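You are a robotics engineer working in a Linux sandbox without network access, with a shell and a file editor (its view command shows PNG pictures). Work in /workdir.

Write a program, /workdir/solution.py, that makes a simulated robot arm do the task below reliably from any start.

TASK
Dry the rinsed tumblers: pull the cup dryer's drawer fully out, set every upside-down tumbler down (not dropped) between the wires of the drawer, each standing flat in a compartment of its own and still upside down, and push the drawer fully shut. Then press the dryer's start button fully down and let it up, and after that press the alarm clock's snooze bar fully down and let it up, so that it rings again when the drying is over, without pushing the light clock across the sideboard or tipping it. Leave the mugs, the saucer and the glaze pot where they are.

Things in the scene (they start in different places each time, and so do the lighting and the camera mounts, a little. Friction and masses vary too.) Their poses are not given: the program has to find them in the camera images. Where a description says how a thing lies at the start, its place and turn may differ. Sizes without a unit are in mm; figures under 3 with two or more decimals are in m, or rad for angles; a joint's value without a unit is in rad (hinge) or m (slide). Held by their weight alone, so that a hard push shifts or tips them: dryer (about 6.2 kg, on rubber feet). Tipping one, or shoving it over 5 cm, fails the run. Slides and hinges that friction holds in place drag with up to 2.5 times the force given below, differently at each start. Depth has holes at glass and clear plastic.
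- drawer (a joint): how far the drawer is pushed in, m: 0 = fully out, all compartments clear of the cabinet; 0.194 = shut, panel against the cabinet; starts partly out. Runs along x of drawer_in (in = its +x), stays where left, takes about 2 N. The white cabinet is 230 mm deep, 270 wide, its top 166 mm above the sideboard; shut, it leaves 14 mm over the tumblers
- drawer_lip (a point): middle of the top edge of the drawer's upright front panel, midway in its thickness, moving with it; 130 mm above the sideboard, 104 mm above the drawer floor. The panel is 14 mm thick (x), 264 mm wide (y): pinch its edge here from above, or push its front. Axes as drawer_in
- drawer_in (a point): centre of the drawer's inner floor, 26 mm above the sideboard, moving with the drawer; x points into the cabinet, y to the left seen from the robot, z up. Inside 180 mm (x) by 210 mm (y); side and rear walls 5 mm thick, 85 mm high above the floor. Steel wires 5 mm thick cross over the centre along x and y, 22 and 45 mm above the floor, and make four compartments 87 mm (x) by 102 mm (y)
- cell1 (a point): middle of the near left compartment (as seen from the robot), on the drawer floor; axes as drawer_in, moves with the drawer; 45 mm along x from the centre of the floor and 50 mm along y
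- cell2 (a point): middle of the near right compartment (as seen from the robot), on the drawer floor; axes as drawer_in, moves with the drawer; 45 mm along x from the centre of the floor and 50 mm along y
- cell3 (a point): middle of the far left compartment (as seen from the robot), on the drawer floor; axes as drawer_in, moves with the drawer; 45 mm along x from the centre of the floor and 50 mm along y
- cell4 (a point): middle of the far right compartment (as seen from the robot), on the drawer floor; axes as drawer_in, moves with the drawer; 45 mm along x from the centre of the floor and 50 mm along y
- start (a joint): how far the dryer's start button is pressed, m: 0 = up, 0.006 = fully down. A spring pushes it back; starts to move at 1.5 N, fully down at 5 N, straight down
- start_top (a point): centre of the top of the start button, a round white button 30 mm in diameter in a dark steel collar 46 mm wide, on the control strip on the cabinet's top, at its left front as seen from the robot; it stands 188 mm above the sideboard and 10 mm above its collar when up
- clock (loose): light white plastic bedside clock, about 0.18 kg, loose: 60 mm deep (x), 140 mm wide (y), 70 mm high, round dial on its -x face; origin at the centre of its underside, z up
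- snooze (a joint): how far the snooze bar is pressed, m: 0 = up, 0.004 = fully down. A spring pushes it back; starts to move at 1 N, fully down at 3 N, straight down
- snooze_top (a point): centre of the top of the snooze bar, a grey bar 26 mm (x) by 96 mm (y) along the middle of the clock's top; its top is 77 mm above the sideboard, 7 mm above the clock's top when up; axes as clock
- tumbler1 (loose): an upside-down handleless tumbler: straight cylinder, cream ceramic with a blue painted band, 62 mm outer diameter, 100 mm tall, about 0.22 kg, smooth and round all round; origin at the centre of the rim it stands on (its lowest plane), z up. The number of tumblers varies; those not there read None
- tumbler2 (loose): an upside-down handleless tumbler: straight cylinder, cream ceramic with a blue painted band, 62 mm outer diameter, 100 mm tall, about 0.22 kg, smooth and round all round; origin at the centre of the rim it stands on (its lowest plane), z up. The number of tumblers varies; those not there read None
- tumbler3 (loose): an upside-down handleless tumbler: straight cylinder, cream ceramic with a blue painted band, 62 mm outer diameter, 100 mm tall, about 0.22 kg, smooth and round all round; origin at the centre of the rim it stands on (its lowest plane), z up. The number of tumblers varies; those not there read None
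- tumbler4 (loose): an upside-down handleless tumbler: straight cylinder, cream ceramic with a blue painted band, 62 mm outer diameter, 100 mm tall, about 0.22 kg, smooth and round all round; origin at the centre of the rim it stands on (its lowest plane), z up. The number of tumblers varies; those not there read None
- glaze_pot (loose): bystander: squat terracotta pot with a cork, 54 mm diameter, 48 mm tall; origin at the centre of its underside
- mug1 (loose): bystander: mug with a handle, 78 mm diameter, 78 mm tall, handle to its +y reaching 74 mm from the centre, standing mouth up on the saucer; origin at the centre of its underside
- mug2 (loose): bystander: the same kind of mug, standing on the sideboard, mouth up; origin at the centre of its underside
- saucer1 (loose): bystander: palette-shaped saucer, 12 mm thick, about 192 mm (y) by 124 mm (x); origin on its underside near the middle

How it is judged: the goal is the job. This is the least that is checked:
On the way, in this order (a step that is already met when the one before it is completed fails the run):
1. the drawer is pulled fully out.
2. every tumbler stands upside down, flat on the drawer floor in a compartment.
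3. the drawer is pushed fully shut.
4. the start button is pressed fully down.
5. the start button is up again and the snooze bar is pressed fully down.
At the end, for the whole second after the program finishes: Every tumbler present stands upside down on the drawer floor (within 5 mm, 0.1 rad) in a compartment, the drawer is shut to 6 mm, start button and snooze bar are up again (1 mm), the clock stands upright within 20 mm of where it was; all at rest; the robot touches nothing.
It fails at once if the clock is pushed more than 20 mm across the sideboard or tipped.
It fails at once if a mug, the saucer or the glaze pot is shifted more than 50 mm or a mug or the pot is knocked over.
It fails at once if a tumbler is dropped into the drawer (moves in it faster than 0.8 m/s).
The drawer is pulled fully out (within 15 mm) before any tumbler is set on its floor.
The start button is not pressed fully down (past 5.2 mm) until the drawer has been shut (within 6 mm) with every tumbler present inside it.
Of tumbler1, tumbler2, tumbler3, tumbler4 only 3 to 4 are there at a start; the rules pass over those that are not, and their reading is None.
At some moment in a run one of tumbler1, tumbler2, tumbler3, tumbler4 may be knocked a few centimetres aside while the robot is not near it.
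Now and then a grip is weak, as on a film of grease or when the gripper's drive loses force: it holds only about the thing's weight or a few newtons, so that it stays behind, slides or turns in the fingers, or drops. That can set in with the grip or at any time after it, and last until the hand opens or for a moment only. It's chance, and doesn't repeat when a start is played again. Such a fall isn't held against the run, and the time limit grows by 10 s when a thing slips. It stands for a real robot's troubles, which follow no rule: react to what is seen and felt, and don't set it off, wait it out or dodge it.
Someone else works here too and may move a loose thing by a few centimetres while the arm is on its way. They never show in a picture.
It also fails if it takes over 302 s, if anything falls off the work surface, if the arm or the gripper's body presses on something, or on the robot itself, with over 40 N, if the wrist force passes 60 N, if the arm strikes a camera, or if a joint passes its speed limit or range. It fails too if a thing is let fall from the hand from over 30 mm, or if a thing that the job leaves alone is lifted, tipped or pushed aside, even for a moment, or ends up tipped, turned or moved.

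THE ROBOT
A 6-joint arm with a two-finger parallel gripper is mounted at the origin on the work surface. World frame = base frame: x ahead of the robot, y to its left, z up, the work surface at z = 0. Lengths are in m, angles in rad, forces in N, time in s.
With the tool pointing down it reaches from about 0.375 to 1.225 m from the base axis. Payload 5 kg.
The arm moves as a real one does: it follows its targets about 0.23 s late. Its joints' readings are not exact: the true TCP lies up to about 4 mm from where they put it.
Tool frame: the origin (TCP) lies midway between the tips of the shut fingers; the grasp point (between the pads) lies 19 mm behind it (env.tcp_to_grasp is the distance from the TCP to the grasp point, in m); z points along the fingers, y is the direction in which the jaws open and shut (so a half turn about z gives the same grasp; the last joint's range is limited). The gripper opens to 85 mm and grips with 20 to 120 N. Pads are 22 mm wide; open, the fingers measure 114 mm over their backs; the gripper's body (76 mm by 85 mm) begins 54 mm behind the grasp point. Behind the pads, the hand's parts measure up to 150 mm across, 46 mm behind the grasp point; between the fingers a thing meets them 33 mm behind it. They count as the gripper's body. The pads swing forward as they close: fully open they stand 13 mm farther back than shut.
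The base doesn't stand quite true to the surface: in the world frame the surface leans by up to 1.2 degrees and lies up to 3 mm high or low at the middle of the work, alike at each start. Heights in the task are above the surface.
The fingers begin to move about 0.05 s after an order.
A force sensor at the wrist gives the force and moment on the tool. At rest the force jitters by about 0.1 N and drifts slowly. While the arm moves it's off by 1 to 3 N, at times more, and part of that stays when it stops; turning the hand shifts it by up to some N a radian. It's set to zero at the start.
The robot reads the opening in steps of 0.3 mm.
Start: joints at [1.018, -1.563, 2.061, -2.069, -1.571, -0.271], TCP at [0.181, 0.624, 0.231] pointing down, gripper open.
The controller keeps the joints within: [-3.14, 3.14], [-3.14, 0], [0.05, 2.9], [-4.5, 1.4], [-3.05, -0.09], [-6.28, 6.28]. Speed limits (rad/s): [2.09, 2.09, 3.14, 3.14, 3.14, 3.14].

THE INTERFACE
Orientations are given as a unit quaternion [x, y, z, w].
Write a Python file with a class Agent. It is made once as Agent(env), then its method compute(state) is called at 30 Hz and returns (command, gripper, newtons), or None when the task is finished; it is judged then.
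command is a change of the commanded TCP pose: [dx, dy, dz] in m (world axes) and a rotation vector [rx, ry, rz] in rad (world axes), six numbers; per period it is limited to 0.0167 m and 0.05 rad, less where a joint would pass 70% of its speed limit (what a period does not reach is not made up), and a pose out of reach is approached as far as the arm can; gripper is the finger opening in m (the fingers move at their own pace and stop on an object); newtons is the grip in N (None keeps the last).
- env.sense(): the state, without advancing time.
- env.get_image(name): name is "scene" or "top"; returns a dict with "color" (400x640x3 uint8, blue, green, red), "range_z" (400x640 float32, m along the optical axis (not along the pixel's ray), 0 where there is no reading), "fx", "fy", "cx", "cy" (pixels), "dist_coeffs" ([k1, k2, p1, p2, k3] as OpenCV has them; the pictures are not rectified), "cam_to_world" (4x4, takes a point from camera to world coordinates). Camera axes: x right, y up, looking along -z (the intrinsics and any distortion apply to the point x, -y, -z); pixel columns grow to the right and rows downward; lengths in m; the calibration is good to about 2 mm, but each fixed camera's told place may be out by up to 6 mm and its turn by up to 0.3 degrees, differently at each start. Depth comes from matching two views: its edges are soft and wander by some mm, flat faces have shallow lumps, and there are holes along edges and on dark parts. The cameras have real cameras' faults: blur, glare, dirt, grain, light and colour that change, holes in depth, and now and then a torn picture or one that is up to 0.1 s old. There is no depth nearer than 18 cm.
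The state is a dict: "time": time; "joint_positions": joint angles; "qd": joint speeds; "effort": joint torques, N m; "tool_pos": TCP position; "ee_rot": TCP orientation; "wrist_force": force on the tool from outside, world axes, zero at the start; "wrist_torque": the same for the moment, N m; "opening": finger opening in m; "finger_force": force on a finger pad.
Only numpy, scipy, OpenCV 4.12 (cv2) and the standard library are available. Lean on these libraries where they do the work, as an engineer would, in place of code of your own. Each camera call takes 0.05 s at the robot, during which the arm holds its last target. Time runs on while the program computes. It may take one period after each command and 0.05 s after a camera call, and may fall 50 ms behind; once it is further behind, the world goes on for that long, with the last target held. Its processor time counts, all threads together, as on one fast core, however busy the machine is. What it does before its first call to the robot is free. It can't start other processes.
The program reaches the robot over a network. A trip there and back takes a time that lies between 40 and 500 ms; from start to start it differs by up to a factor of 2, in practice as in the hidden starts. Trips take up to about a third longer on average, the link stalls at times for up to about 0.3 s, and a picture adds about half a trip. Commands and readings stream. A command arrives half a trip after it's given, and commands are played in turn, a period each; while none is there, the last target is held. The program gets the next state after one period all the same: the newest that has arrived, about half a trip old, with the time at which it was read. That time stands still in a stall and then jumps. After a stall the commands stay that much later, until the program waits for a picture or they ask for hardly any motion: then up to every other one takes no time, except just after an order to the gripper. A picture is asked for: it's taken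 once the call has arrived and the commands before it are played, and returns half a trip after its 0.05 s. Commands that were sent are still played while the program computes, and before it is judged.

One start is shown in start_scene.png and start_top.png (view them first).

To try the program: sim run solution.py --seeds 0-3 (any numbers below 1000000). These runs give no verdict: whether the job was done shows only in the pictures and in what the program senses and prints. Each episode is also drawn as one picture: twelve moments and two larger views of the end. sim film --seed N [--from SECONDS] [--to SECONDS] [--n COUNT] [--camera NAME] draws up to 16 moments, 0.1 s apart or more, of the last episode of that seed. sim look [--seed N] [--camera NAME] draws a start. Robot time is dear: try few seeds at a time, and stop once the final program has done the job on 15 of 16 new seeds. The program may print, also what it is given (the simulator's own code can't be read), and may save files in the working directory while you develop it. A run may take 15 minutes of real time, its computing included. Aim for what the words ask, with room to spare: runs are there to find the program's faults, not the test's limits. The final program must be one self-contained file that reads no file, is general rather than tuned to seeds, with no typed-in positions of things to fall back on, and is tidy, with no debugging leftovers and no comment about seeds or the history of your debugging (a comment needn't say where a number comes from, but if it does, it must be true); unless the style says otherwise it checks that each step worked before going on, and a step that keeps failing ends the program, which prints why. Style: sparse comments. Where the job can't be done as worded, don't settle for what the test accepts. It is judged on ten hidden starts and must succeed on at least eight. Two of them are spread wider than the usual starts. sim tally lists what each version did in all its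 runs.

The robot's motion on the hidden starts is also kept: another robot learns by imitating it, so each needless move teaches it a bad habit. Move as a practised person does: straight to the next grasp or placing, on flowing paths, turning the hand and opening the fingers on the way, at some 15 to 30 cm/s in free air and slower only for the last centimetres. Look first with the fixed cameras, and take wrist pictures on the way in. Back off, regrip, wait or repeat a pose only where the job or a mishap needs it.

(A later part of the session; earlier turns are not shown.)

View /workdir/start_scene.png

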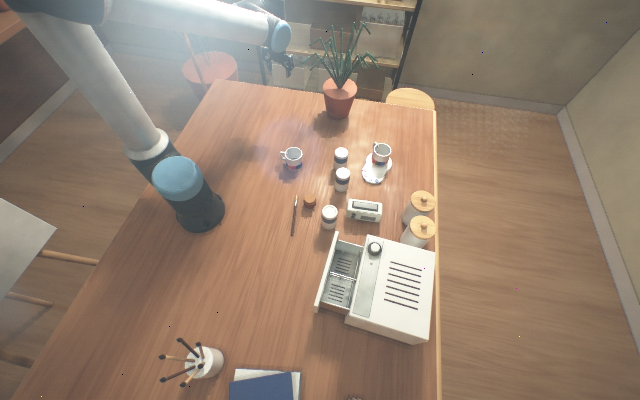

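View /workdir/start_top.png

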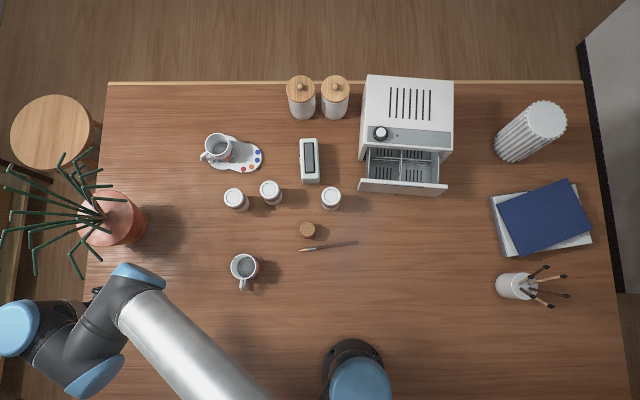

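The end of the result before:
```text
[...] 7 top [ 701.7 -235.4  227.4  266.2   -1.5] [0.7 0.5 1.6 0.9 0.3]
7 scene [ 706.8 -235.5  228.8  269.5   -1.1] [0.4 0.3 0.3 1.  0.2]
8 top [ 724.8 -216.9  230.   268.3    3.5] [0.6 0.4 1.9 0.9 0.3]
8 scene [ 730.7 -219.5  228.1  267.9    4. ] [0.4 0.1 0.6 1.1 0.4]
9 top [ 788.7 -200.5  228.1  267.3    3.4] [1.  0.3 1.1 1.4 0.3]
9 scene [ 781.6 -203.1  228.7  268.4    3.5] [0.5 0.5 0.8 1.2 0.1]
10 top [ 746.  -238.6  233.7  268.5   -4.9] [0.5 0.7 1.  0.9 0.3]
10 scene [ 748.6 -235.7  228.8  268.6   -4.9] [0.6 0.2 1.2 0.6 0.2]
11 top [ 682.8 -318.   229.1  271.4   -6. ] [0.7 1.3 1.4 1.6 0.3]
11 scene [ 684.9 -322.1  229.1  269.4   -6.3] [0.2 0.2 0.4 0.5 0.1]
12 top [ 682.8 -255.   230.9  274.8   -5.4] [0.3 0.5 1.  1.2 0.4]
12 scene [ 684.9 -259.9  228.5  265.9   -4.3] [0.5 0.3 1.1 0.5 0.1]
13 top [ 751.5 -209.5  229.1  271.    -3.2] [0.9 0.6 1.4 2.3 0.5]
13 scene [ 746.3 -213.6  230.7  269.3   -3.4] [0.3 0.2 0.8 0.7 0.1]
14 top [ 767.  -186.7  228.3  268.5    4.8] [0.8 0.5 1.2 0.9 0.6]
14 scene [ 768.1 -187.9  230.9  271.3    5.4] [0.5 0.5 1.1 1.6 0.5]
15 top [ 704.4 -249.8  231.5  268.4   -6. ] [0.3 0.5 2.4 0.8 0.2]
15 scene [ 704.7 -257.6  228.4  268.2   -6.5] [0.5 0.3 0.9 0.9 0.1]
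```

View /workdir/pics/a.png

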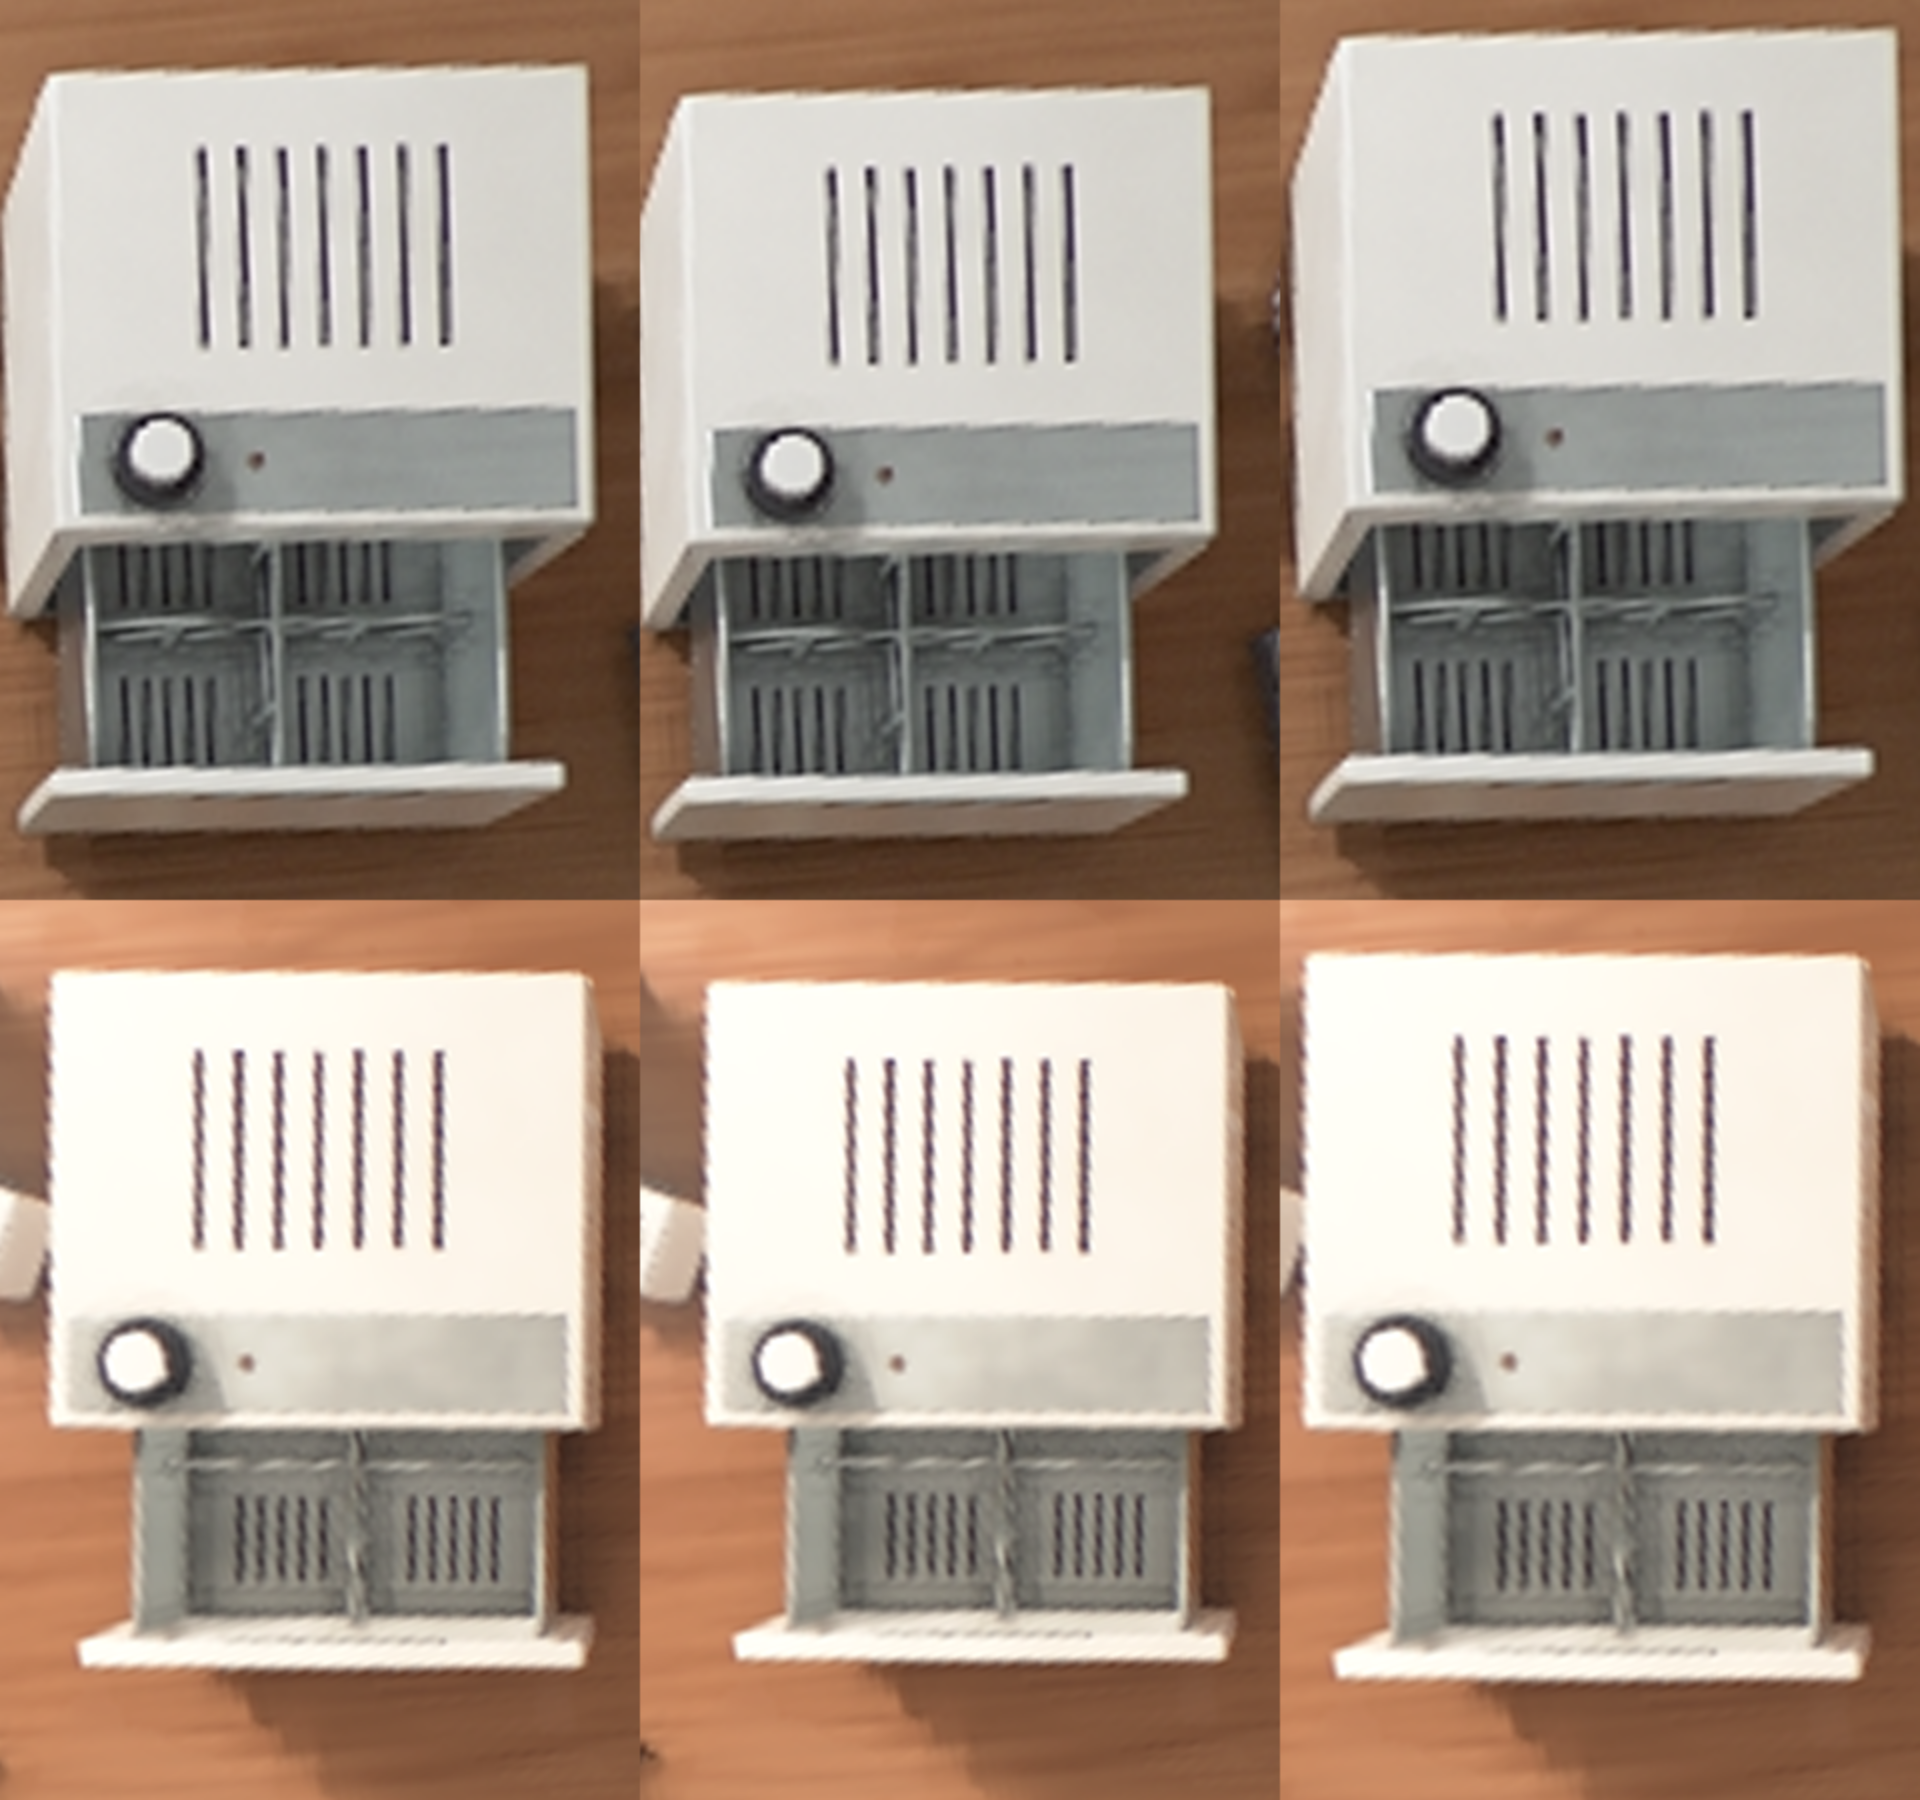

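```bash
cd /workdir; cat > v.py <<'E'
from u import *
from scipy.optimize import least_squares
img=np.zeros((1000,1200,3),'u1')
for i in range(16):
  d=load(i);o=[]
  for j,c in enumerate(('top','scene')):
      im=d[c][0];P=cloud(im);pl,_=plane(P);h=P[...,2]-P[...,0]*pl[0]-P[...,1]*pl[1]-pl[2]
      r=np.hypot(P[...,0],P[...,1]);m=(r<.14)&(h<.32)&(h>-.005)
      if i<3: img[(980-h[m]*3000).astype(int),(r[m]*3000+600*j).astype(int)]=np.maximum(im['color'][m],90)
cv2.imwrite('pics/a.png',img)
d=load(3);cv2.imwrite('pics/b.png',cv2.resize(np.hstack([d['top'][0]['color'][280:400,310:430],d['scene'][0]['color'][140:260,120:240]]),None,fx=5,fy=5))
E
python3 v.py
```

View /workdir/pics/a.png

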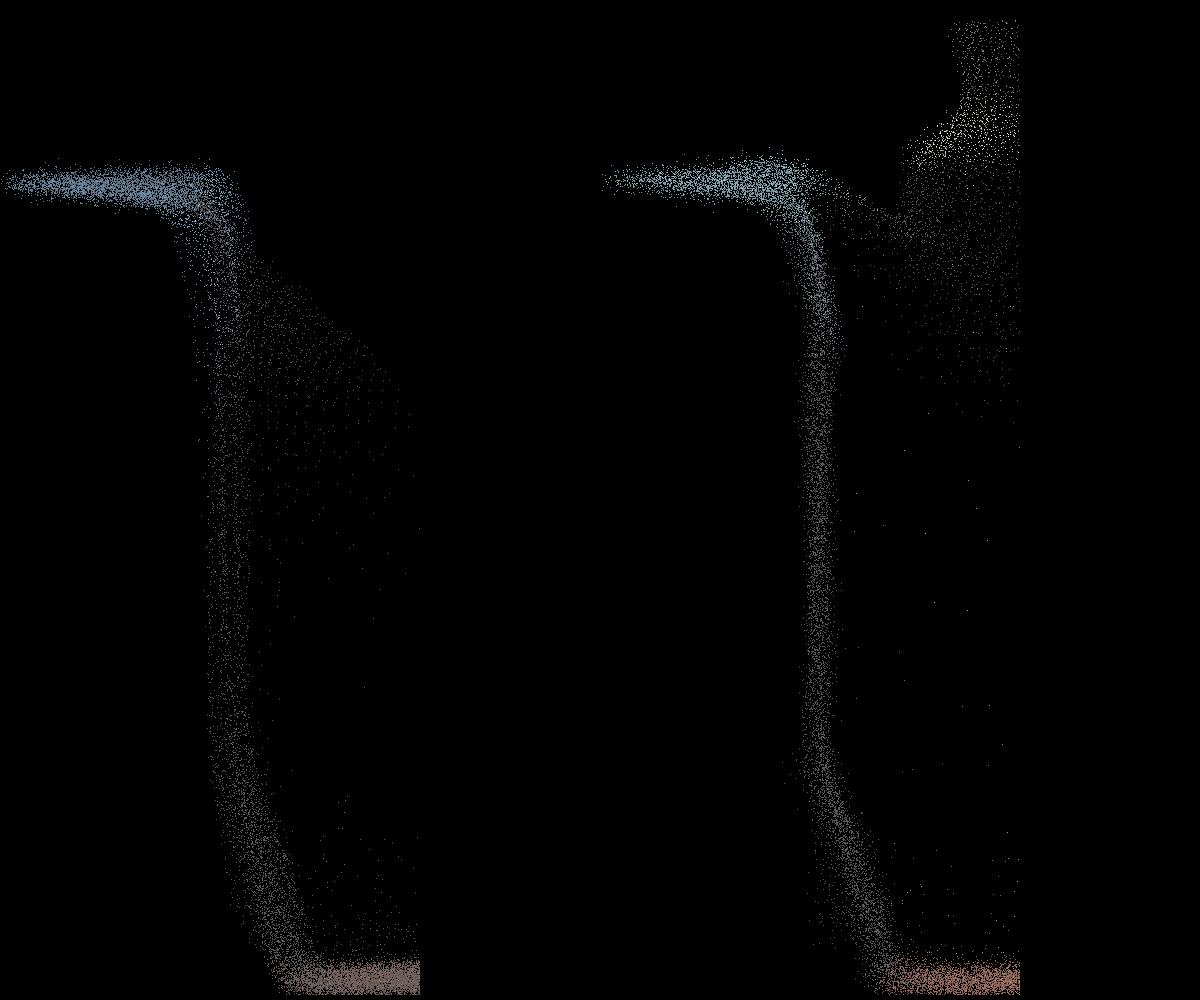

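```bash
cd /workdir; cat > v.py <<'E'
from u import *
from scipy.optimize import least_squares
from scipy.spatial.transform import Rotation as Rot
def rot2(t): return np.array([[np.cos(t),-np.sin(t)],[np.sin(t),np.cos(t)]])
G=np.stack(np.meshgrid(np.arange(-45,96),np.arange(-85,86),indexing='ij'),-1)/1e3
tm=(np.clip((.0505-abs(G[...,0]-.025))*1e3,0,1)*np.clip((.003-abs((G[...,1]+.01)%.02-.01))*1e3,0,1)*(abs(G[...,1])<.07)).astype('f4')
tm=cv2.GaussianBlur(1-tm,(0,0),1.5)
def rect(im,xy,z):
    return cv2.remap(im['color'].mean(2).astype('f4'),proj(im,np.concatenate([xy,np.full(xy.shape[:-1]+(1,),z)],-1)),None,cv2.INTER_LINEAR)
R=[]
for i in range(16):
  d=load(i);o=[]
  for j,c in enumerate(('top','scene')):
    oo=[]
    for k in range(2):
      im=d[c][k];P=cloud(im);pl,_=plane(P)
      L=np.eye(4);L[:3,:3]=Rot.align_vectors([0,0,1],[-pl[0],-pl[1],1])[0].as_matrix();L[2,3]=-pl[2]
      im['cam_to_world']=L@im['cam_to_world'];P=cloud(im);h=P[...,2]
      r=np.hypot(P[...,0],P[...,1]);q=P[(r<.095)&(r>.055)&(h<.21)&(h>.085)&(P[...,0]>0)][:,:2]
      b=least_squares(lambda c:np.linalg.norm(q-c,axis=1)-.074,[0,0],loss='soft_l1',f_scale=.002).x
      cap=np.median(h[r<.05])
      m=(abs(h-.166)<.009).astype('u1');n,l,s,_=cv2.connectedComponentsWithStats(m);jj=1+s[1:,4].argmax()
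      (x,y),(a,bb),t=cv2.minAreaRect((P[l==jj][:,:2]*1000).astype('f4'))
      if t>45:t-=90
      t=np.radians(t);c0=np.array([x,y])/1e3;cc=c0;t0=t
      W=np.eye(2,3,dtype='f4');e,W=cv2.findTransformECC(tm,rect(im,cc+G@rot2(t).T,.1665),W,cv2.MOTION_EUCLIDEAN,(3,30,1e-4),None,3)
      u=W@[85,45,1];cc=cc+rot2(t)@[(u[1]-45)/1e3,(u[0]-85)/1e3];t-=np.arctan2(W[1,0],W[0,0])
      g=np.stack(np.meshgrid(np.arange(-113,-52),np.arange(55,116),indexing='ij'),-1)/1e3
      rr=np.hypot(*np.mgrid[-19:20,-19:20]);s=cv2.matchTemplate(rect(im,cc+g@rot2(t).T,.188),np.clip(15.5-rr,0,1).astype('f4'),cv2.TM_CCOEFF_NORMED,mask=(rr<19.5).astype('f4'))
      ij=np.unravel_index(s.argmax(),s.shape)
      oo.append([*cc*1e3,np.degrees(t),*b*1e3,cap*1e3,*(cc-c0)*1e3,np.degrees(t-t0),e,*g[ij[0]+19,ij[1]+19]*1e3,np.median(h[l==jj])*1e3])
    o.append(oo)
  R.append(o)
R=np.array(R);np.set_printoptions(precision=2)
print('frame noise',(R[:,:,0]-R[:,:,1]).std(0)/1.41);print(R.mean((0,2)));print(R.std((0,2)))
D=R[:,0,0]-R[:,1,0];print(np.c_[D[:,:5],D[:,:2]-D[:,3:5]]);print(D[:,:3].mean(0),D[:,:3].std(0),(D[:,:2]-D[:,3:5]).mean(0),(D[:,:2]-D[:,3:5]).std(0))
E
python3 v.py
```

```text
frame noise [[0.11 0.03 0.   0.51 0.87 0.33 0.69 0.9  0.59 0.01 0.17 0.17 0.22]
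 [0.06 0.03 0.01 0.49 0.63 3.07 0.57 0.45 0.27 0.01 0.3  0.   0.12]]
[[ 717.53 -239.76   -2.03    0.1     1.7   264.6     1.53   -1.5     0.13    0.97  -83.34   86.59  165.92]
 [ 717.26 -239.8    -1.88   -0.78    0.16  744.34    0.55    0.66    0.09    0.96  -82.03   84.81  166.14]]
[[36.33 42.67  4.39  3.89  3.35  0.85  1.09  1.3   0.61  0.02  0.59  0.61  0.43]
 [35.45 41.29  4.39  4.15  2.97  8.47  0.85  0.69  0.36  0.02  0.64  0.53  0.4 ]]
[[  5.62   2.07  -0.14  11.12  -1.42  -5.5    3.49]
 [ -6.01   8.48   0.02  -3.44   7.25  -2.57   1.23]
 [ -0.14  -5.48  -0.27   2.52  -3.45  -2.66  -2.03]
 [ -0.61   0.49  -0.39  -2.19   9.76   1.58  -9.27]
 [ -1.47  -2.96  -0.52  -2.68   3.39   1.21  -6.35]
 [ 10.15  -5.98  -0.14   9.17  -3.85   0.98  -2.12]
 [  2.28  -0.29   0.24   0.68  -5.06   1.6    4.77]
 [ -5.51  -2.81  -0.12  -1.23  -1.97  -4.29  -0.84]
 [ -5.97   1.93  -0.19 -10.27   5.68   4.29  -3.75]
 [  7.68  -1.26  -0.39   9.4    4.33  -1.71  -5.59]
 [ -2.86  -5.51  -0.21  -3.34  -1.68   0.48  -3.83]
 [ -3.65   2.58  -0.22   1.19   2.48  -4.84   0.1 ]
 [ -1.16   2.83  -0.2   -2.47   7.39   1.31  -4.56]
 [  5.61   2.79  -0.09   6.63   3.05  -1.02  -0.26]
 [  0.22  -0.88  -0.08   2.67  -0.55  -2.45  -0.33]
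 [  0.53   4.22   0.29  -3.24   2.39   3.77   1.83]]
[ 0.29  0.01 -0.15] [4.72 3.84 0.2 ] [-0.61 -1.72] [2.87 3.62]
```

```bash
cd /workdir; cat > solution.py <<'E'
"""Load the cup dryer with the upside-down tumblers, start it and snooze the clock.

Plans are made in the table frame: the base frame levelled so that the sideboard is z = 0.
"""
import cv2
import numpy as np
from scipy.spatial.transform import Rotation

cv2.setNumThreads(1)

DT = 1 / 30
UP = np.array([0.0, 0.0, 1.0])
FAST, NEAR, CREEP = 0.28, 0.10, 0.015
ACCEL, TURN_RATE = 0.9, 1.3
OPEN = 0.085

RADIUS, HEIGHT = 0.031, 0.100
CABINET_Z, BUTTON_Z, LIP_Z, FLOOR_Z, SNOOZE_Z = 0.166, 0.188, 0.130, 0.026, 0.077
CLOCK_Z, CLOCK_HALF = 0.073, (0.070, 0.030)

# Dryer frame: origin under the middle of the cabinet, x into it.
FRONT, SIDE, TRAVEL, PANEL = -0.115, 0.135, 0.194, 0.014
LIP_SHUT = FRONT - PANEL / 2
LIP_OUT = LIP_SHUT - TRAVEL
TRAY = FRONT - TRAVEL + 0.090
CELLS = [(TRAY + x, y) for y in (-0.047, 0.047) for x in (0.046, -0.046)]

GRIP_Z, HOVER_Z, CARRY_Z = 0.064, 0.165, 0.220

PIXEL = 0.002
GRID = np.stack(np.meshgrid(np.arange(0.15, 1.0, PIXEL), np.arange(-0.6, 0.7, PIXEL),
                            indexing="ij"), -1).astype(np.float32)


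class Failure(Exception):
    pass


def at(xy, z):
    return np.array([xy[0], xy[1], z], float)


def heading(angle):
    return np.array([np.cos(angle), np.sin(angle)])


def axes(angle):
    return np.array([heading(angle), heading(angle + np.pi / 2)])


def distance(a, b):
    return np.linalg.norm(np.subtract(a, b), axis=-1)


def nearest_half_turn(angle, to):
    return to + (angle - to + np.pi / 2) % np.pi - np.pi / 2


def hand(jaw, tilt=0.0):
    """Hand pointing down, its jaws along the heading `jaw`, then tilted about them."""
    return Rotation.from_euler("ZY", [jaw - np.pi / 2, np.pi + tilt])


def millimetre_grid(x0, x1, y0, y1):
    return np.moveaxis(np.mgrid[x0:x1 + 1, y0:y1 + 1], 0, -1) / 1000


def box_distance(xy, half):
    d = np.abs(xy) - half
    return np.linalg.norm(np.maximum(d, 0), axis=-1) + np.minimum(d.max(-1), 0)


# ---------------------------------------------------------------- seeing

class Camera:
    """A fixed camera, levelled on the sideboard that it sees, and its latest picture."""

    def __init__(self, env, name):
        self.env, self.name, self.maps = env, name, {}
        image = env.get_image(name)
        k = np.array([[image["fx"], 0, image["cx"]], [0, image["fy"], image["cy"]], [0, 0, 1]])
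        self.lens = k, np.asarray(image["dist_coeffs"], float)
        rows, cols = image["range_z"].shape
        pixels = np.stack(np.meshgrid(np.arange(cols), np.arange(rows)), -1).astype(np.float32)
        rays = cv2.undistortPoints(pixels.reshape(-1, 1, 2), *self.lens).reshape(rows, cols, 2)
        self.rays = np.dstack([rays, np.ones((rows, cols), np.float32)])
        self.pose = (np.asarray(image["cam_to_world"]) @ np.diag([1.0, -1, -1, 1]))[:3]
        self.load(image)
        self.plane = self.fit_surface()
        self.pose = lean(self.plane).inv().as_matrix() @ self.pose
        self.pose[2, 3] -= self.plane[2]
        self.load(image)

    def fit_surface(self):
        p = self.points[::3, ::3].reshape(-1, 3)
        p = p[(p[:, 0] > 0.15) & (np.abs(p[:, 2]) < 0.04)]
        a = np.c_[p[:, :2], np.ones(len(p))]
        plane = np.array([0, 0, np.median(p[:, 2])])
        for band in (0.02, 0.01, 0.006, 0.006):
            near = np.abs(p[:, 2] - a @ plane) < band
            plane = np.linalg.lstsq(a[near], p[near, 2], rcond=None)[0]
        return plane

    def load(self, image):
        self.image = image
        depth = np.where(image["range_z"] > 0, image["range_z"], np.nan).astype(np.float32)
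        self.points = cv2.transform(self.rays * depth[..., None], self.pose)
        self.height = np.ascontiguousarray(self.points[..., 2])
        self.grey = cv2.cvtColor(image["color"], cv2.COLOR_BGR2GRAY).astype(np.float32)

    def look(self):
        self.load(self.env.get_image(self.name))
        return self

    def register(self, seen, agreed):
        """Shift and turn the camera so that the dryer it has seen lies at the agreed pose."""
        self.pose[:2, 3] -= seen.centre
        self.pose[:2] = axes(agreed.yaw - seen.yaw).T @ self.pose[:2]
        self.pose[:2, 3] += agreed.centre
        self.maps = {}
        self.load(self.image)

    def rectify(self, picture, grid, z):
        """Resample a picture on a regular grid in the level plane at height z."""
        rows, cols = grid.shape[:2]
        plane = np.c_[at((grid[0, -1] - grid[0, 0]) / (cols - 1), 0),
                      at((grid[-1, 0] - grid[0, 0]) / (rows - 1), 0),
                      at(grid[0, 0], z) - self.pose[:, 3]]
        to_grid = np.linalg.inv(self.pose[:, :3].T @ plane)
        maps = cv2.initUndistortRectifyMap(*self.lens, to_grid, np.eye(3), (cols, rows),
                                           cv2.CV_32FC1)
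        return cv2.remap(picture, *maps, cv2.INTER_LINEAR)

    def hidden(self, z):
        return cv2.dilate((self.height > z).astype(np.uint8), np.ones((5, 5), np.uint8)) > 0

    def surface(self, z, grid=GRID):
        """Map of height z: 1 on a surface, -1 in free space, 0 where the camera cannot tell."""
        seen = np.nan_to_num(np.clip((self.height - z + 0.011) / 0.004, -1, 1))
        seen[self.hidden(z + 0.016)] = 0
        return self.rectify(seen.astype(np.float32), grid, z)


def lean(plane):
    return Rotation.from_rotvec([plane[1], -plane[0], 0])


class Dryer:
    def __init__(self, centre, yaw):
        self.centre, self.yaw = np.asarray(centre, float), yaw
        self.inward = at(heading(yaw), 0)

    def place(self, local):
        return self.centre + np.asarray(local) @ axes(self.yaw)

    def local(self, xy):
        return (xy - self.centre) @ axes(self.yaw).T


def blobs(mask, least_area):
    """Centre, length, width, heading of the long side and area of each patch on GRID."""
    mask = cv2.morphologyEx(mask.astype(np.uint8), cv2.MORPH_CLOSE, np.ones((3, 3), np.uint8))
    mask = cv2.morphologyEx(mask, cv2.MORPH_OPEN, np.ones((5, 5), np.uint8))
    for contour in cv2.findContours(mask, cv2.RETR_EXTERNAL, cv2.CHAIN_APPROX_SIMPLE)[0]:
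        outline = GRID[contour[:, 0, 1], contour[:, 0, 0]]
        area = cv2.contourArea(outline)
        if area > least_area:
            centre, (a, b), degrees = cv2.minAreaRect(outline)
            yield np.array(centre), max(a, b), min(a, b), np.radians(degrees + 90 * (a < b)), area


def find_dryer(camera):
    """The cabinet's top from depth, refined on its seven vent slots."""
    grid = millimetre_grid(-45, 95, -85, 85)
    x, y = np.moveaxis(grid, -1, 0) * 1000
    slots = (np.clip(50.5 - abs(x - 25), 0, 1) * np.clip(3 - abs((y + 10) % 20 - 10), 0, 1)
             * (abs(y) < 70))
    template = cv2.GaussianBlur((1 - slots).astype(np.float32), (0, 0), 1.5)
    for centre, length, width, angle, _ in blobs(camera.surface(CABINET_Z) > 0, 0.04):
        if abs(length - 2 * SIDE) > 0.025 or abs(width + 2 * FRONT) > 0.025:
            continue
        rough = Dryer(centre, nearest_half_turn(angle + np.pi / 2, 0))
        picture = camera.rectify(camera.grey, rough.place(grid), CABINET_Z)
        try:
            match, warp = cv2.findTransformECC(
                template, picture, np.eye(2, 3, dtype=np.float32), cv2.MOTION_EUCLIDEAN,
                (cv2.TERM_CRITERIA_COUNT | cv2.TERM_CRITERIA_EPS, 30, 1e-4), None, 3)
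        except cv2.error:
            continue
        if match > 0.75:
            col, row = warp @ [85, 45, 1]
            return Dryer(rough.place(grid[0, 0] + np.array([row, col]) / 1000),
                         rough.yaw - np.arctan2(warp[1, 0], warp[0, 0]))
    return None


def find_button(cameras, dryer):
    grid = dryer.place(millimetre_grid(-125, -20, 0, 140))
    r = np.hypot(*np.mgrid[-19:20, -19:20])
    picture = sum(c.rectify(c.grey / c.grey.mean(), grid, BUTTON_Z) for c in cameras)
    template = np.where(r < 15, 1, np.where(r < 22, -1, 0)).astype(np.float32)
    _, match, _, (col, row) = cv2.minMaxLoc(
        cv2.matchTemplate(picture, template, cv2.TM_CCOEFF_NORMED))
    return grid[row + 19, col + 19] if match > 0.5 else None


def find_lip(cameras, dryer):
    """x of the drawer's lip in the dryer frame."""
    found = []
    for camera in cameras:
        level = (np.abs(camera.height - LIP_Z) < 0.008) & ~camera.hidden(LIP_Z + 0.02)
        x, y = dryer.local(camera.points[level][:, :2]).T
        x = x[(np.abs(y) < SIDE) & (x > LIP_OUT - 0.03) & (x < FRONT)]
        if len(x) > 30:
            found.append(np.median(x))
    return np.mean(found) if found else None


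def window(xy, reach):
    row, col = np.round((xy - GRID[0, 0]) / PIXEL).astype(int)
    n = round(reach / PIXEL)
    return GRID[max(row - n, 0):row + n + 1, max(col - n, 0):col + n + 1]


def match_outline(surface, signed_distance):
    """How well a flat top fits at each place: the agreement inside it and around it."""
    inside = np.clip(0.5 - signed_distance / PIXEL, 0, 1)
    around = (signed_distance < 0.011) * (inside - 1)
    return [cv2.filter2D(surface, -1, k / np.abs(k).sum(), borderType=cv2.BORDER_CONSTANT)
            for k in (inside, around)]


def fused_surface(cameras, z, grid):
    return np.clip(sum(camera.surface(z, grid) for camera in cameras), -1, 1)


def find_tumblers(cameras, base=0.0, grid=GRID, least=0.6):
    """Centres of the tumblers that stand upside down at height `base`, clearest first."""
    disc = np.hypot(*np.mgrid[-21:22, -21:22]) * PIXEL - (RADIUS - 0.001)
    inside, around = match_outline(fused_surface(cameras, base + HEIGHT, grid), disc)
    score = np.where((inside > least) & (around > least / 2), inside + around, 0)
    found = []
    while score.max() > 0:
        best = grid[np.unravel_index(score.argmax(), score.shape)]
        found.append(best.astype(float))
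        score[distance(grid, best) < 0.05] = 0
    return found


def find_clock(cameras):
    for centre, length, width, angle, area in blobs(fused_surface(cameras, CLOCK_Z, GRID) > 0, 0.005):
        if abs(length - 0.14) < 0.022 and abs(width - 0.06) < 0.018 and area > 0.7 * length * width:
            return centre, angle
    return None


# ---------------------------------------------------------------- moving

def rounded_path(points, blends):
    """Points at most 1 mm apart along a polyline whose corners are cut by parabolas."""
    path = [points[0]]
    t = np.linspace(0, 1, 60)[:, None]
    for i, blend in enumerate(blends, 1):
        ends = []
        for j, cut in zip((i - 1, i + 1), np.broadcast_to(blend, 2)):
            share = 1.0 if j in (0, len(points) - 1) else 0.5
            leg = points[j] - points[i]
            ends.append(points[i] + leg * min(share, cut / max(np.linalg.norm(leg), 1e-9)))
        path.extend((1 - t) ** 2 * ends[0] + 2 * t * (1 - t) * points[i] + t ** 2 * ends[1])
    path = np.array(path + [points[-1]])
    run = np.r_[0, np.cumsum(distance(path[1:], path[:-1]) + 1e-9)]
    s = np.linspace(0, run[-1], max(20, int(run[-1] * 1000) + 2))
    return np.column_stack([np.interp(s, run, c) for c in path.T]), s


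class Arm:
    """Motions are generators that yield one command per period."""

    def __init__(self, state, plane):
        self.lean, self.origin = lean(plane), plane[2] * UP
        self.read(state)
        self.target = self.position
        self.rotation = self.lean.inv() * Rotation.from_quat(state["ee_rot"])
        self.width, self.newtons = OPEN, 25.0

    def read(self, state):
        self.position = self.lean.apply(state["tool_pos"] - self.origin, inverse=True)
        self.force = self.lean.apply(np.array(state["wrist_force"]), inverse=True)
        self.opening, self.squeeze = state["opening"], state["finger_force"]

    @property
    def jaw(self):
        x, y, _ = self.rotation.apply([0, 1, 0])
        return np.arctan2(y, x)

    def command(self, target=None, rotation=None):
        step, turn = np.zeros(3), np.zeros(3)
        if target is not None:
            step, self.target = target - self.target, target
        if rotation is not None:
            turn, self.rotation = (rotation * self.rotation.inv()).as_rotvec(), rotation
        return self.lean.apply([step, turn]).ravel(), self.width, self.newtons

    def wait(self, seconds, until=lambda: False):
        for _ in range(round(seconds / DT)):
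            if until():
                return True
            yield self.command()
        return until()

    def arrived(self, tolerance):
        return distance(self.position, self.target) < tolerance

    def move(self, points, blends=(), rotation=None, turn=(0.0, 0.0), speed=FAST, ending=(),
             fingers=None, stop=lambda: False):
        """Follow a rounded path; returns True if `stop` cut it short.

        turn: lengths at the start and end of the path over which the hand does not turn.
        ending: (length, speed) limits for the last stretch. fingers: (length run, opening).
        """
        path, s = rounded_path([self.target, *points], blends)
        ds = s[1]
        start = self.rotation
        swing = np.zeros(3) if rotation is None else (rotation * start.inv()).as_rotvec()
        before, after = np.minimum(turn, 0.4 * s[-1])
        u = np.clip((s - before) / (s[-1] - before - after), 0, 1)
        share = np.cumsum(np.minimum(np.minimum(u, 1 - u), 0.2))
        share /= share[-1]
        bend = np.linalg.norm(np.gradient(np.gradient(path, ds, axis=0), ds, axis=0), axis=1)
        v = np.minimum(speed, np.sqrt(1.5 * ACCEL / (bend + 1e-9)))
        v = np.minimum(v, TURN_RATE / (np.linalg.norm(swing) * np.gradient(share, ds) + 1e-9))
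        for length, limit in ending:
            v = np.where(s >= s[-1] - length, np.minimum(v, limit), v)
        v[[0, -1]] = 0
        gain = 2 * ACCEL * s
        v2 = np.minimum.accumulate(v ** 2 - gain) + gain
        v = np.sqrt(np.maximum(np.minimum.accumulate((v2 + gain)[::-1])[::-1] - gain, 0))
        times = np.r_[0, np.cumsum(2 * ds / (v[1:] + v[:-1]))]
        for t in np.arange(DT, times[-1] + DT, DT):
            if stop():
                return True
            if fingers and np.interp(t, times, s) >= fingers[0]:
                self.width = fingers[1]
            yield self.command(np.array([np.interp(t, times, c) for c in path.T]),
                               Rotation.from_rotvec(swing * np.interp(t, times, share)) * start)
        return False

    def yield_to(self, point):
        """Take the target straight back to a point, undoing its lead on the arm."""
        for target in np.linspace(self.target, point, int(distance(self.target, point) / 0.012) + 2)[1:]:
            yield self.command(target)

    def grip(self, size):
        self.width = 0.0
        yield from self.wait(1.5, lambda: self.opening < size - 0.008
                             or (self.opening < size + 0.004 and self.squeeze > 8))
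        return abs(self.opening - size) < 0.006


# ---------------------------------------------------------------- the job

class Agent:
    def __init__(self, env):
        self.env, self.arm = env, None
        self.job = self.run()

    def compute(self, state):
        if self.arm:
            self.arm.read(state)
        try:
            return next(self.job, None)
        except Failure as failure:
            print("Stopped:", failure)
            return None

    def run(self):
        self.survey()
        yield from self.open_drawer()
        for cell in CELLS[-len(self.loose):]:
            xy = min(self.loose, key=lambda p: distance(p, self.arm.target[:2]))
            self.loose = [p for p in self.loose if p is not xy]
            yield from self.pick(xy)
            yield from self.put(cell)
        yield from self.shut_drawer()
        yield from self.press_start()
        yield from self.press_snooze()

    def survey(self):
        self.cameras = self.top, self.scene = [Camera(self.env, n) for n in ("top", "scene")]
        self.arm = Arm(self.env.sense(), (self.top.plane + self.scene.plane) / 2)
        seen = [find_dryer(camera) for camera in self.cameras]
        self.dryer = Dryer(np.mean([d.centre for d in seen], 0), np.mean([d.yaw for d in seen]))
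        for camera, dryer in zip(self.cameras, seen):
            camera.register(dryer, self.dryer)
        self.button = find_button(self.cameras, self.dryer)
        self.lip = find_lip(self.cameras, self.dryer)
        self.clock = find_clock(self.cameras)
        self.loose = find_tumblers(self.cameras)

    def open_drawer(self):
        arm, dryer = self.arm, self.dryer
        lip = dryer.place([self.lip, 0])
        yield from arm.move([at(lip, 0.19), at(lip, LIP_Z - 0.022)], [(0.08, 0.045)],
                            hand(nearest_half_turn(dryer.yaw, arm.jaw)), (0, 0.1),
                            ending=[(0.03, NEAR)], fingers=(0.2, 0.045))
        yield from arm.wait(0.1)
        yield from arm.grip(PANEL)
        rest = arm.force
        stop = lambda: (arm.force - rest) @ dryer.inward > 12
        yield from arm.move([at(dryer.place([LIP_OUT - 0.015, 0]), arm.target[2])], speed=0.18,
                            ending=[(0.022, CREEP)], stop=stop)
        print('stop', dryer.local(arm.position[:2]) - [LIP_OUT, 0])
        yield from arm.yield_to(arm.position + 0.0005 * dryer.inward)
        arm.width = OPEN
        yield from arm.wait(0.1)
        self.top.look()

    def round_cabinet(self, a, b):
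        a, b = sorted((self.dryer.local(a), self.dryer.local(b)), key=lambda p: p[1])
        corner = FRONT - 0.062, SIDE + 0.05
        if a[1] < corner[1] < b[1] and np.interp(corner[1], [a[1], b[1]], [a[0], b[0]]) > corner[0] + 0.01:
            return [self.dryer.place(corner)]
        return []

    def pick(self, xy):
        arm = self.arm
        p = self.top.points[(self.top.height > 0.04) & ~self.top.hidden(0.2)]
        r = distance(p[:, :2], xy)
        p = p[(r > 0.043) & (r < 0.12)]
        def cost(jaw):
            q = np.abs((p[:, :2] - xy) @ axes(jaw).T)
            gap = np.where(p[:, 2] > 0.112, box_distance(q, (0.075, 0.04)), box_distance(q, (0.058, 0.013))).min(initial=0.018)
            return (jaw - arm.jaw) ** 2 + (nearest_half_turn(self.dryer.yaw + np.pi / 2, jaw) - jaw) ** 2 - 600 * gap
        jaw = min(arm.jaw + np.radians(np.arange(-90, 91, 5)), key=cost)
        way = [arm.target[:2], *self.round_cabinet(arm.target[:2], xy), xy]
        yield from arm.move([at(p, HOVER_Z + 0.01) for p in way] + [at(xy, HOVER_Z - 0.02)], [(0.04, 0.06)] + [0.08] * (len(way) - 1), hand(jaw), (0.05, 0.01), fingers=(0.05, OPEN))
        found = find_tumblers([self.scene.look(), self.top.look()], 0, window(xy, 0.1), 0.3)
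        print('hover', xy, [f - xy for f in found])
        yield from arm.move([at(xy, GRIP_Z)], ending=[(0.03, NEAR)])
        yield from arm.wait(0.15)
        yield from arm.grip(2 * RADIUS)

    def put(self, cell):
        arm = self.arm
        xy = self.dryer.place(cell)
        way = [arm.target[:2], *self.round_cabinet(arm.target[:2], xy), xy]
        rest = arm.force
        yield from arm.move([at(p, CARRY_Z) for p in way] + [at(xy, FLOOR_Z + GRIP_Z - 0.008)],
                            [(0.045, 0.06)] + [0.08] * (len(way) - 2) + [(0.05, 0.03)],
                            hand(nearest_half_turn(self.dryer.yaw + np.pi / 2, arm.jaw)), (0.05, 0.14),
                            ending=[(0.04, NEAR), (0.012, CREEP)], stop=lambda: (arm.force - rest)[2] > 4)
        print('down', arm.position[2] - FLOOR_Z - GRIP_Z)
        yield from arm.yield_to(at(xy, arm.position[2]))
        arm.width = 0.072
        yield from arm.wait(0.1)
        self.top.look()

    def shut_drawer(self):
        arm, dryer = self.arm, self.dryer
        before = dryer.place([LIP_OUT - 0.04, 0])
        yield from arm.move([at(arm.target, HOVER_Z), at(before, HOVER_Z), at(before, 0.112)], [0.03, 0.025], fingers=(0.05, 0.03))
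        print('cells', [dryer.local(p) - [TRAY, 0] for p in find_tumblers([self.scene.look(), self.top.look()], FLOOR_Z, GRID, 0.4)])
        rest = arm.force
        yield from arm.move([at(dryer.place([FRONT - PANEL - 0.011 + 0.01, 0]), 0.112)], speed=0.15,
                            ending=[(0.018, CREEP)], stop=lambda: (rest - arm.force) @ dryer.inward > 14 and dryer.local(arm.position[:2])[0] > FRONT - 0.06)
        print('shut', dryer.local(arm.position[:2]) - [FRONT - PANEL - 0.011, 0])
        yield from arm.yield_to(arm.position)

    def press(self, xy, top):
        arm = self.arm
        rest = arm.force
        yield from arm.move([at(xy, top - 0.016)], ending=[(0.04, NEAR), (0.024, CREEP)], stop=lambda: (arm.force - rest)[2] > 9)
        print('press', arm.position[2] - top)
        yield from arm.yield_to(arm.position)

    def press_start(self):
        arm = self.arm
        back = arm.target - 0.02 * self.dryer.inward
        yield from arm.move([back, at(back, 0.225), at(self.button, 0.225), at(self.button, 0.205)], [0.02, 0.03, 0.03], fingers=(0.01, 0))
        yield from self.press(self.button, BUTTON_Z)

    def press_snooze(self):
        arm = self.arm
        xy, angle = self.clock
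        yield from arm.move([at(arm.target, 0.22), at(xy, 0.22), at(xy, 0.15)], [0.025, 0.04])
        self.scene.look(), self.top.look()
        yield from self.press(xy, SNOOZE_Z)
        yield from arm.move([at(xy, 0.14)])
        yield from arm.wait(0.3)
E
cat > devtail.py <<'E'

import pickle as _pk, time as _tm, inspect as _ins
np.set_printoptions(precision=4, suppress=True)
_Base = Agent
class _Env:
    def __init__(s, env, owner): s.e, s.o, s.tcp_to_grasp = env, owner, env.tcp_to_grasp
    def sense(s): return s.e.sense()
    def get_image(s, n):
        im = s.e.get_image(n); s.o.ims.append((len(s.o.log), n, im)); return im
class Agent(_Base):
    def __init__(s, env):
        s.log, s.ims = [], []
        super().__init__(_Env(env, s))
        s.fn = 'data/r_%d.pkl' % _tm.time_ns(); s.f = open(s.fn, 'wb'); s.ni = 0
    def compute(s, st):
        out = super().compute(st)
        g, names = s.job, []
        while g is not None and hasattr(g, 'gi_code'):
            names.append(g.gi_code.co_name); g = g.gi_yieldfrom
        rec = dict(st, out=out, ph='/'.join(names[1:]), pos=s.arm.position, tgt=s.arm.target, ims=s.ims[s.ni:])
        s.ni = len(s.ims); s.log.append(0)
        _pk.dump(rec, s.f); s.f.flush()
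        return out
E
cat > go.sh <<'E'
#!/bin/bash
# usage: go.sh first last [extra file]
cat solution.py $3 devtail.py > dev.py; rm -f data/r_*
sim run dev.py --seeds $1-$2
i=$1; for f in $(ls data/r_*); do mv $f data/run$i.pkl; i=$((i+1)); done
E
chmod +x go.sh
cat >> u.py <<'E'
def run(i):
    f=open(f'data/run{i}.pkl','rb');L=[]
    try:
        while 1:L.append(pickle.load(f))
    except Exception:return L
class Fake:
    def __init__(s,d,k=0):s.d,s.k=d,k
    def get_image(s,n):return s.d[n][s.k]
    def sense(s):return s.d['st']
E
cat > t.py <<'E'
from u import *
import solution as S,time
for i in range(16):
  d=load(i)
  for k in range(4):
    a=S.Agent(Fake(d,k));t=time.time();a.survey();t=time.time()-t
    if k==0 or a.clock is None:
      tt,ts=[S.find_tumblers([c]) for c in a.cameras]
      print(i,round(t,2),len(a.loose),len(tt),len(ts),'btn',a.dryer.local(a.button),'lip',np.array([S.find_lip([c],a.dryer) for c in a.cameras]),a.clock and a.clock[0],[ (c and ((c[0]-a.clock[0])*1e3).round(0)) for c in [S.find_clock([c]) for c in a.cameras]],*[((min(ts,key=lambda q:S.distance(p,q))-p)*1e3).round() for p in tt])
E
python3 t.py
```

```text
0 0.15 4 3 4 btn [-0.084  0.085] lip [-0.2125 -0.2125] [0.6515 0.1454] [array([-3.,  0.]), array([ 2., -2.])] [2. 0.] [ 2. -2.] [0. 2.]
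Traceback (most recent call last):
  File "/workdir/t.py", line 6, in <module>
    a=S.Agent(Fake(d,k));t=time.time();a.survey();t=time.time()-t
                                       ~~~~~~~~^^
  File "/workdir/solution.py", line 392, in survey
    self.dryer = Dryer(np.mean([d.centre for d in seen], 0), np.mean([d.yaw for d in seen]))
                                ^^^^^^^^
AttributeError: 'NoneType' object has no attribute 'centre'
```

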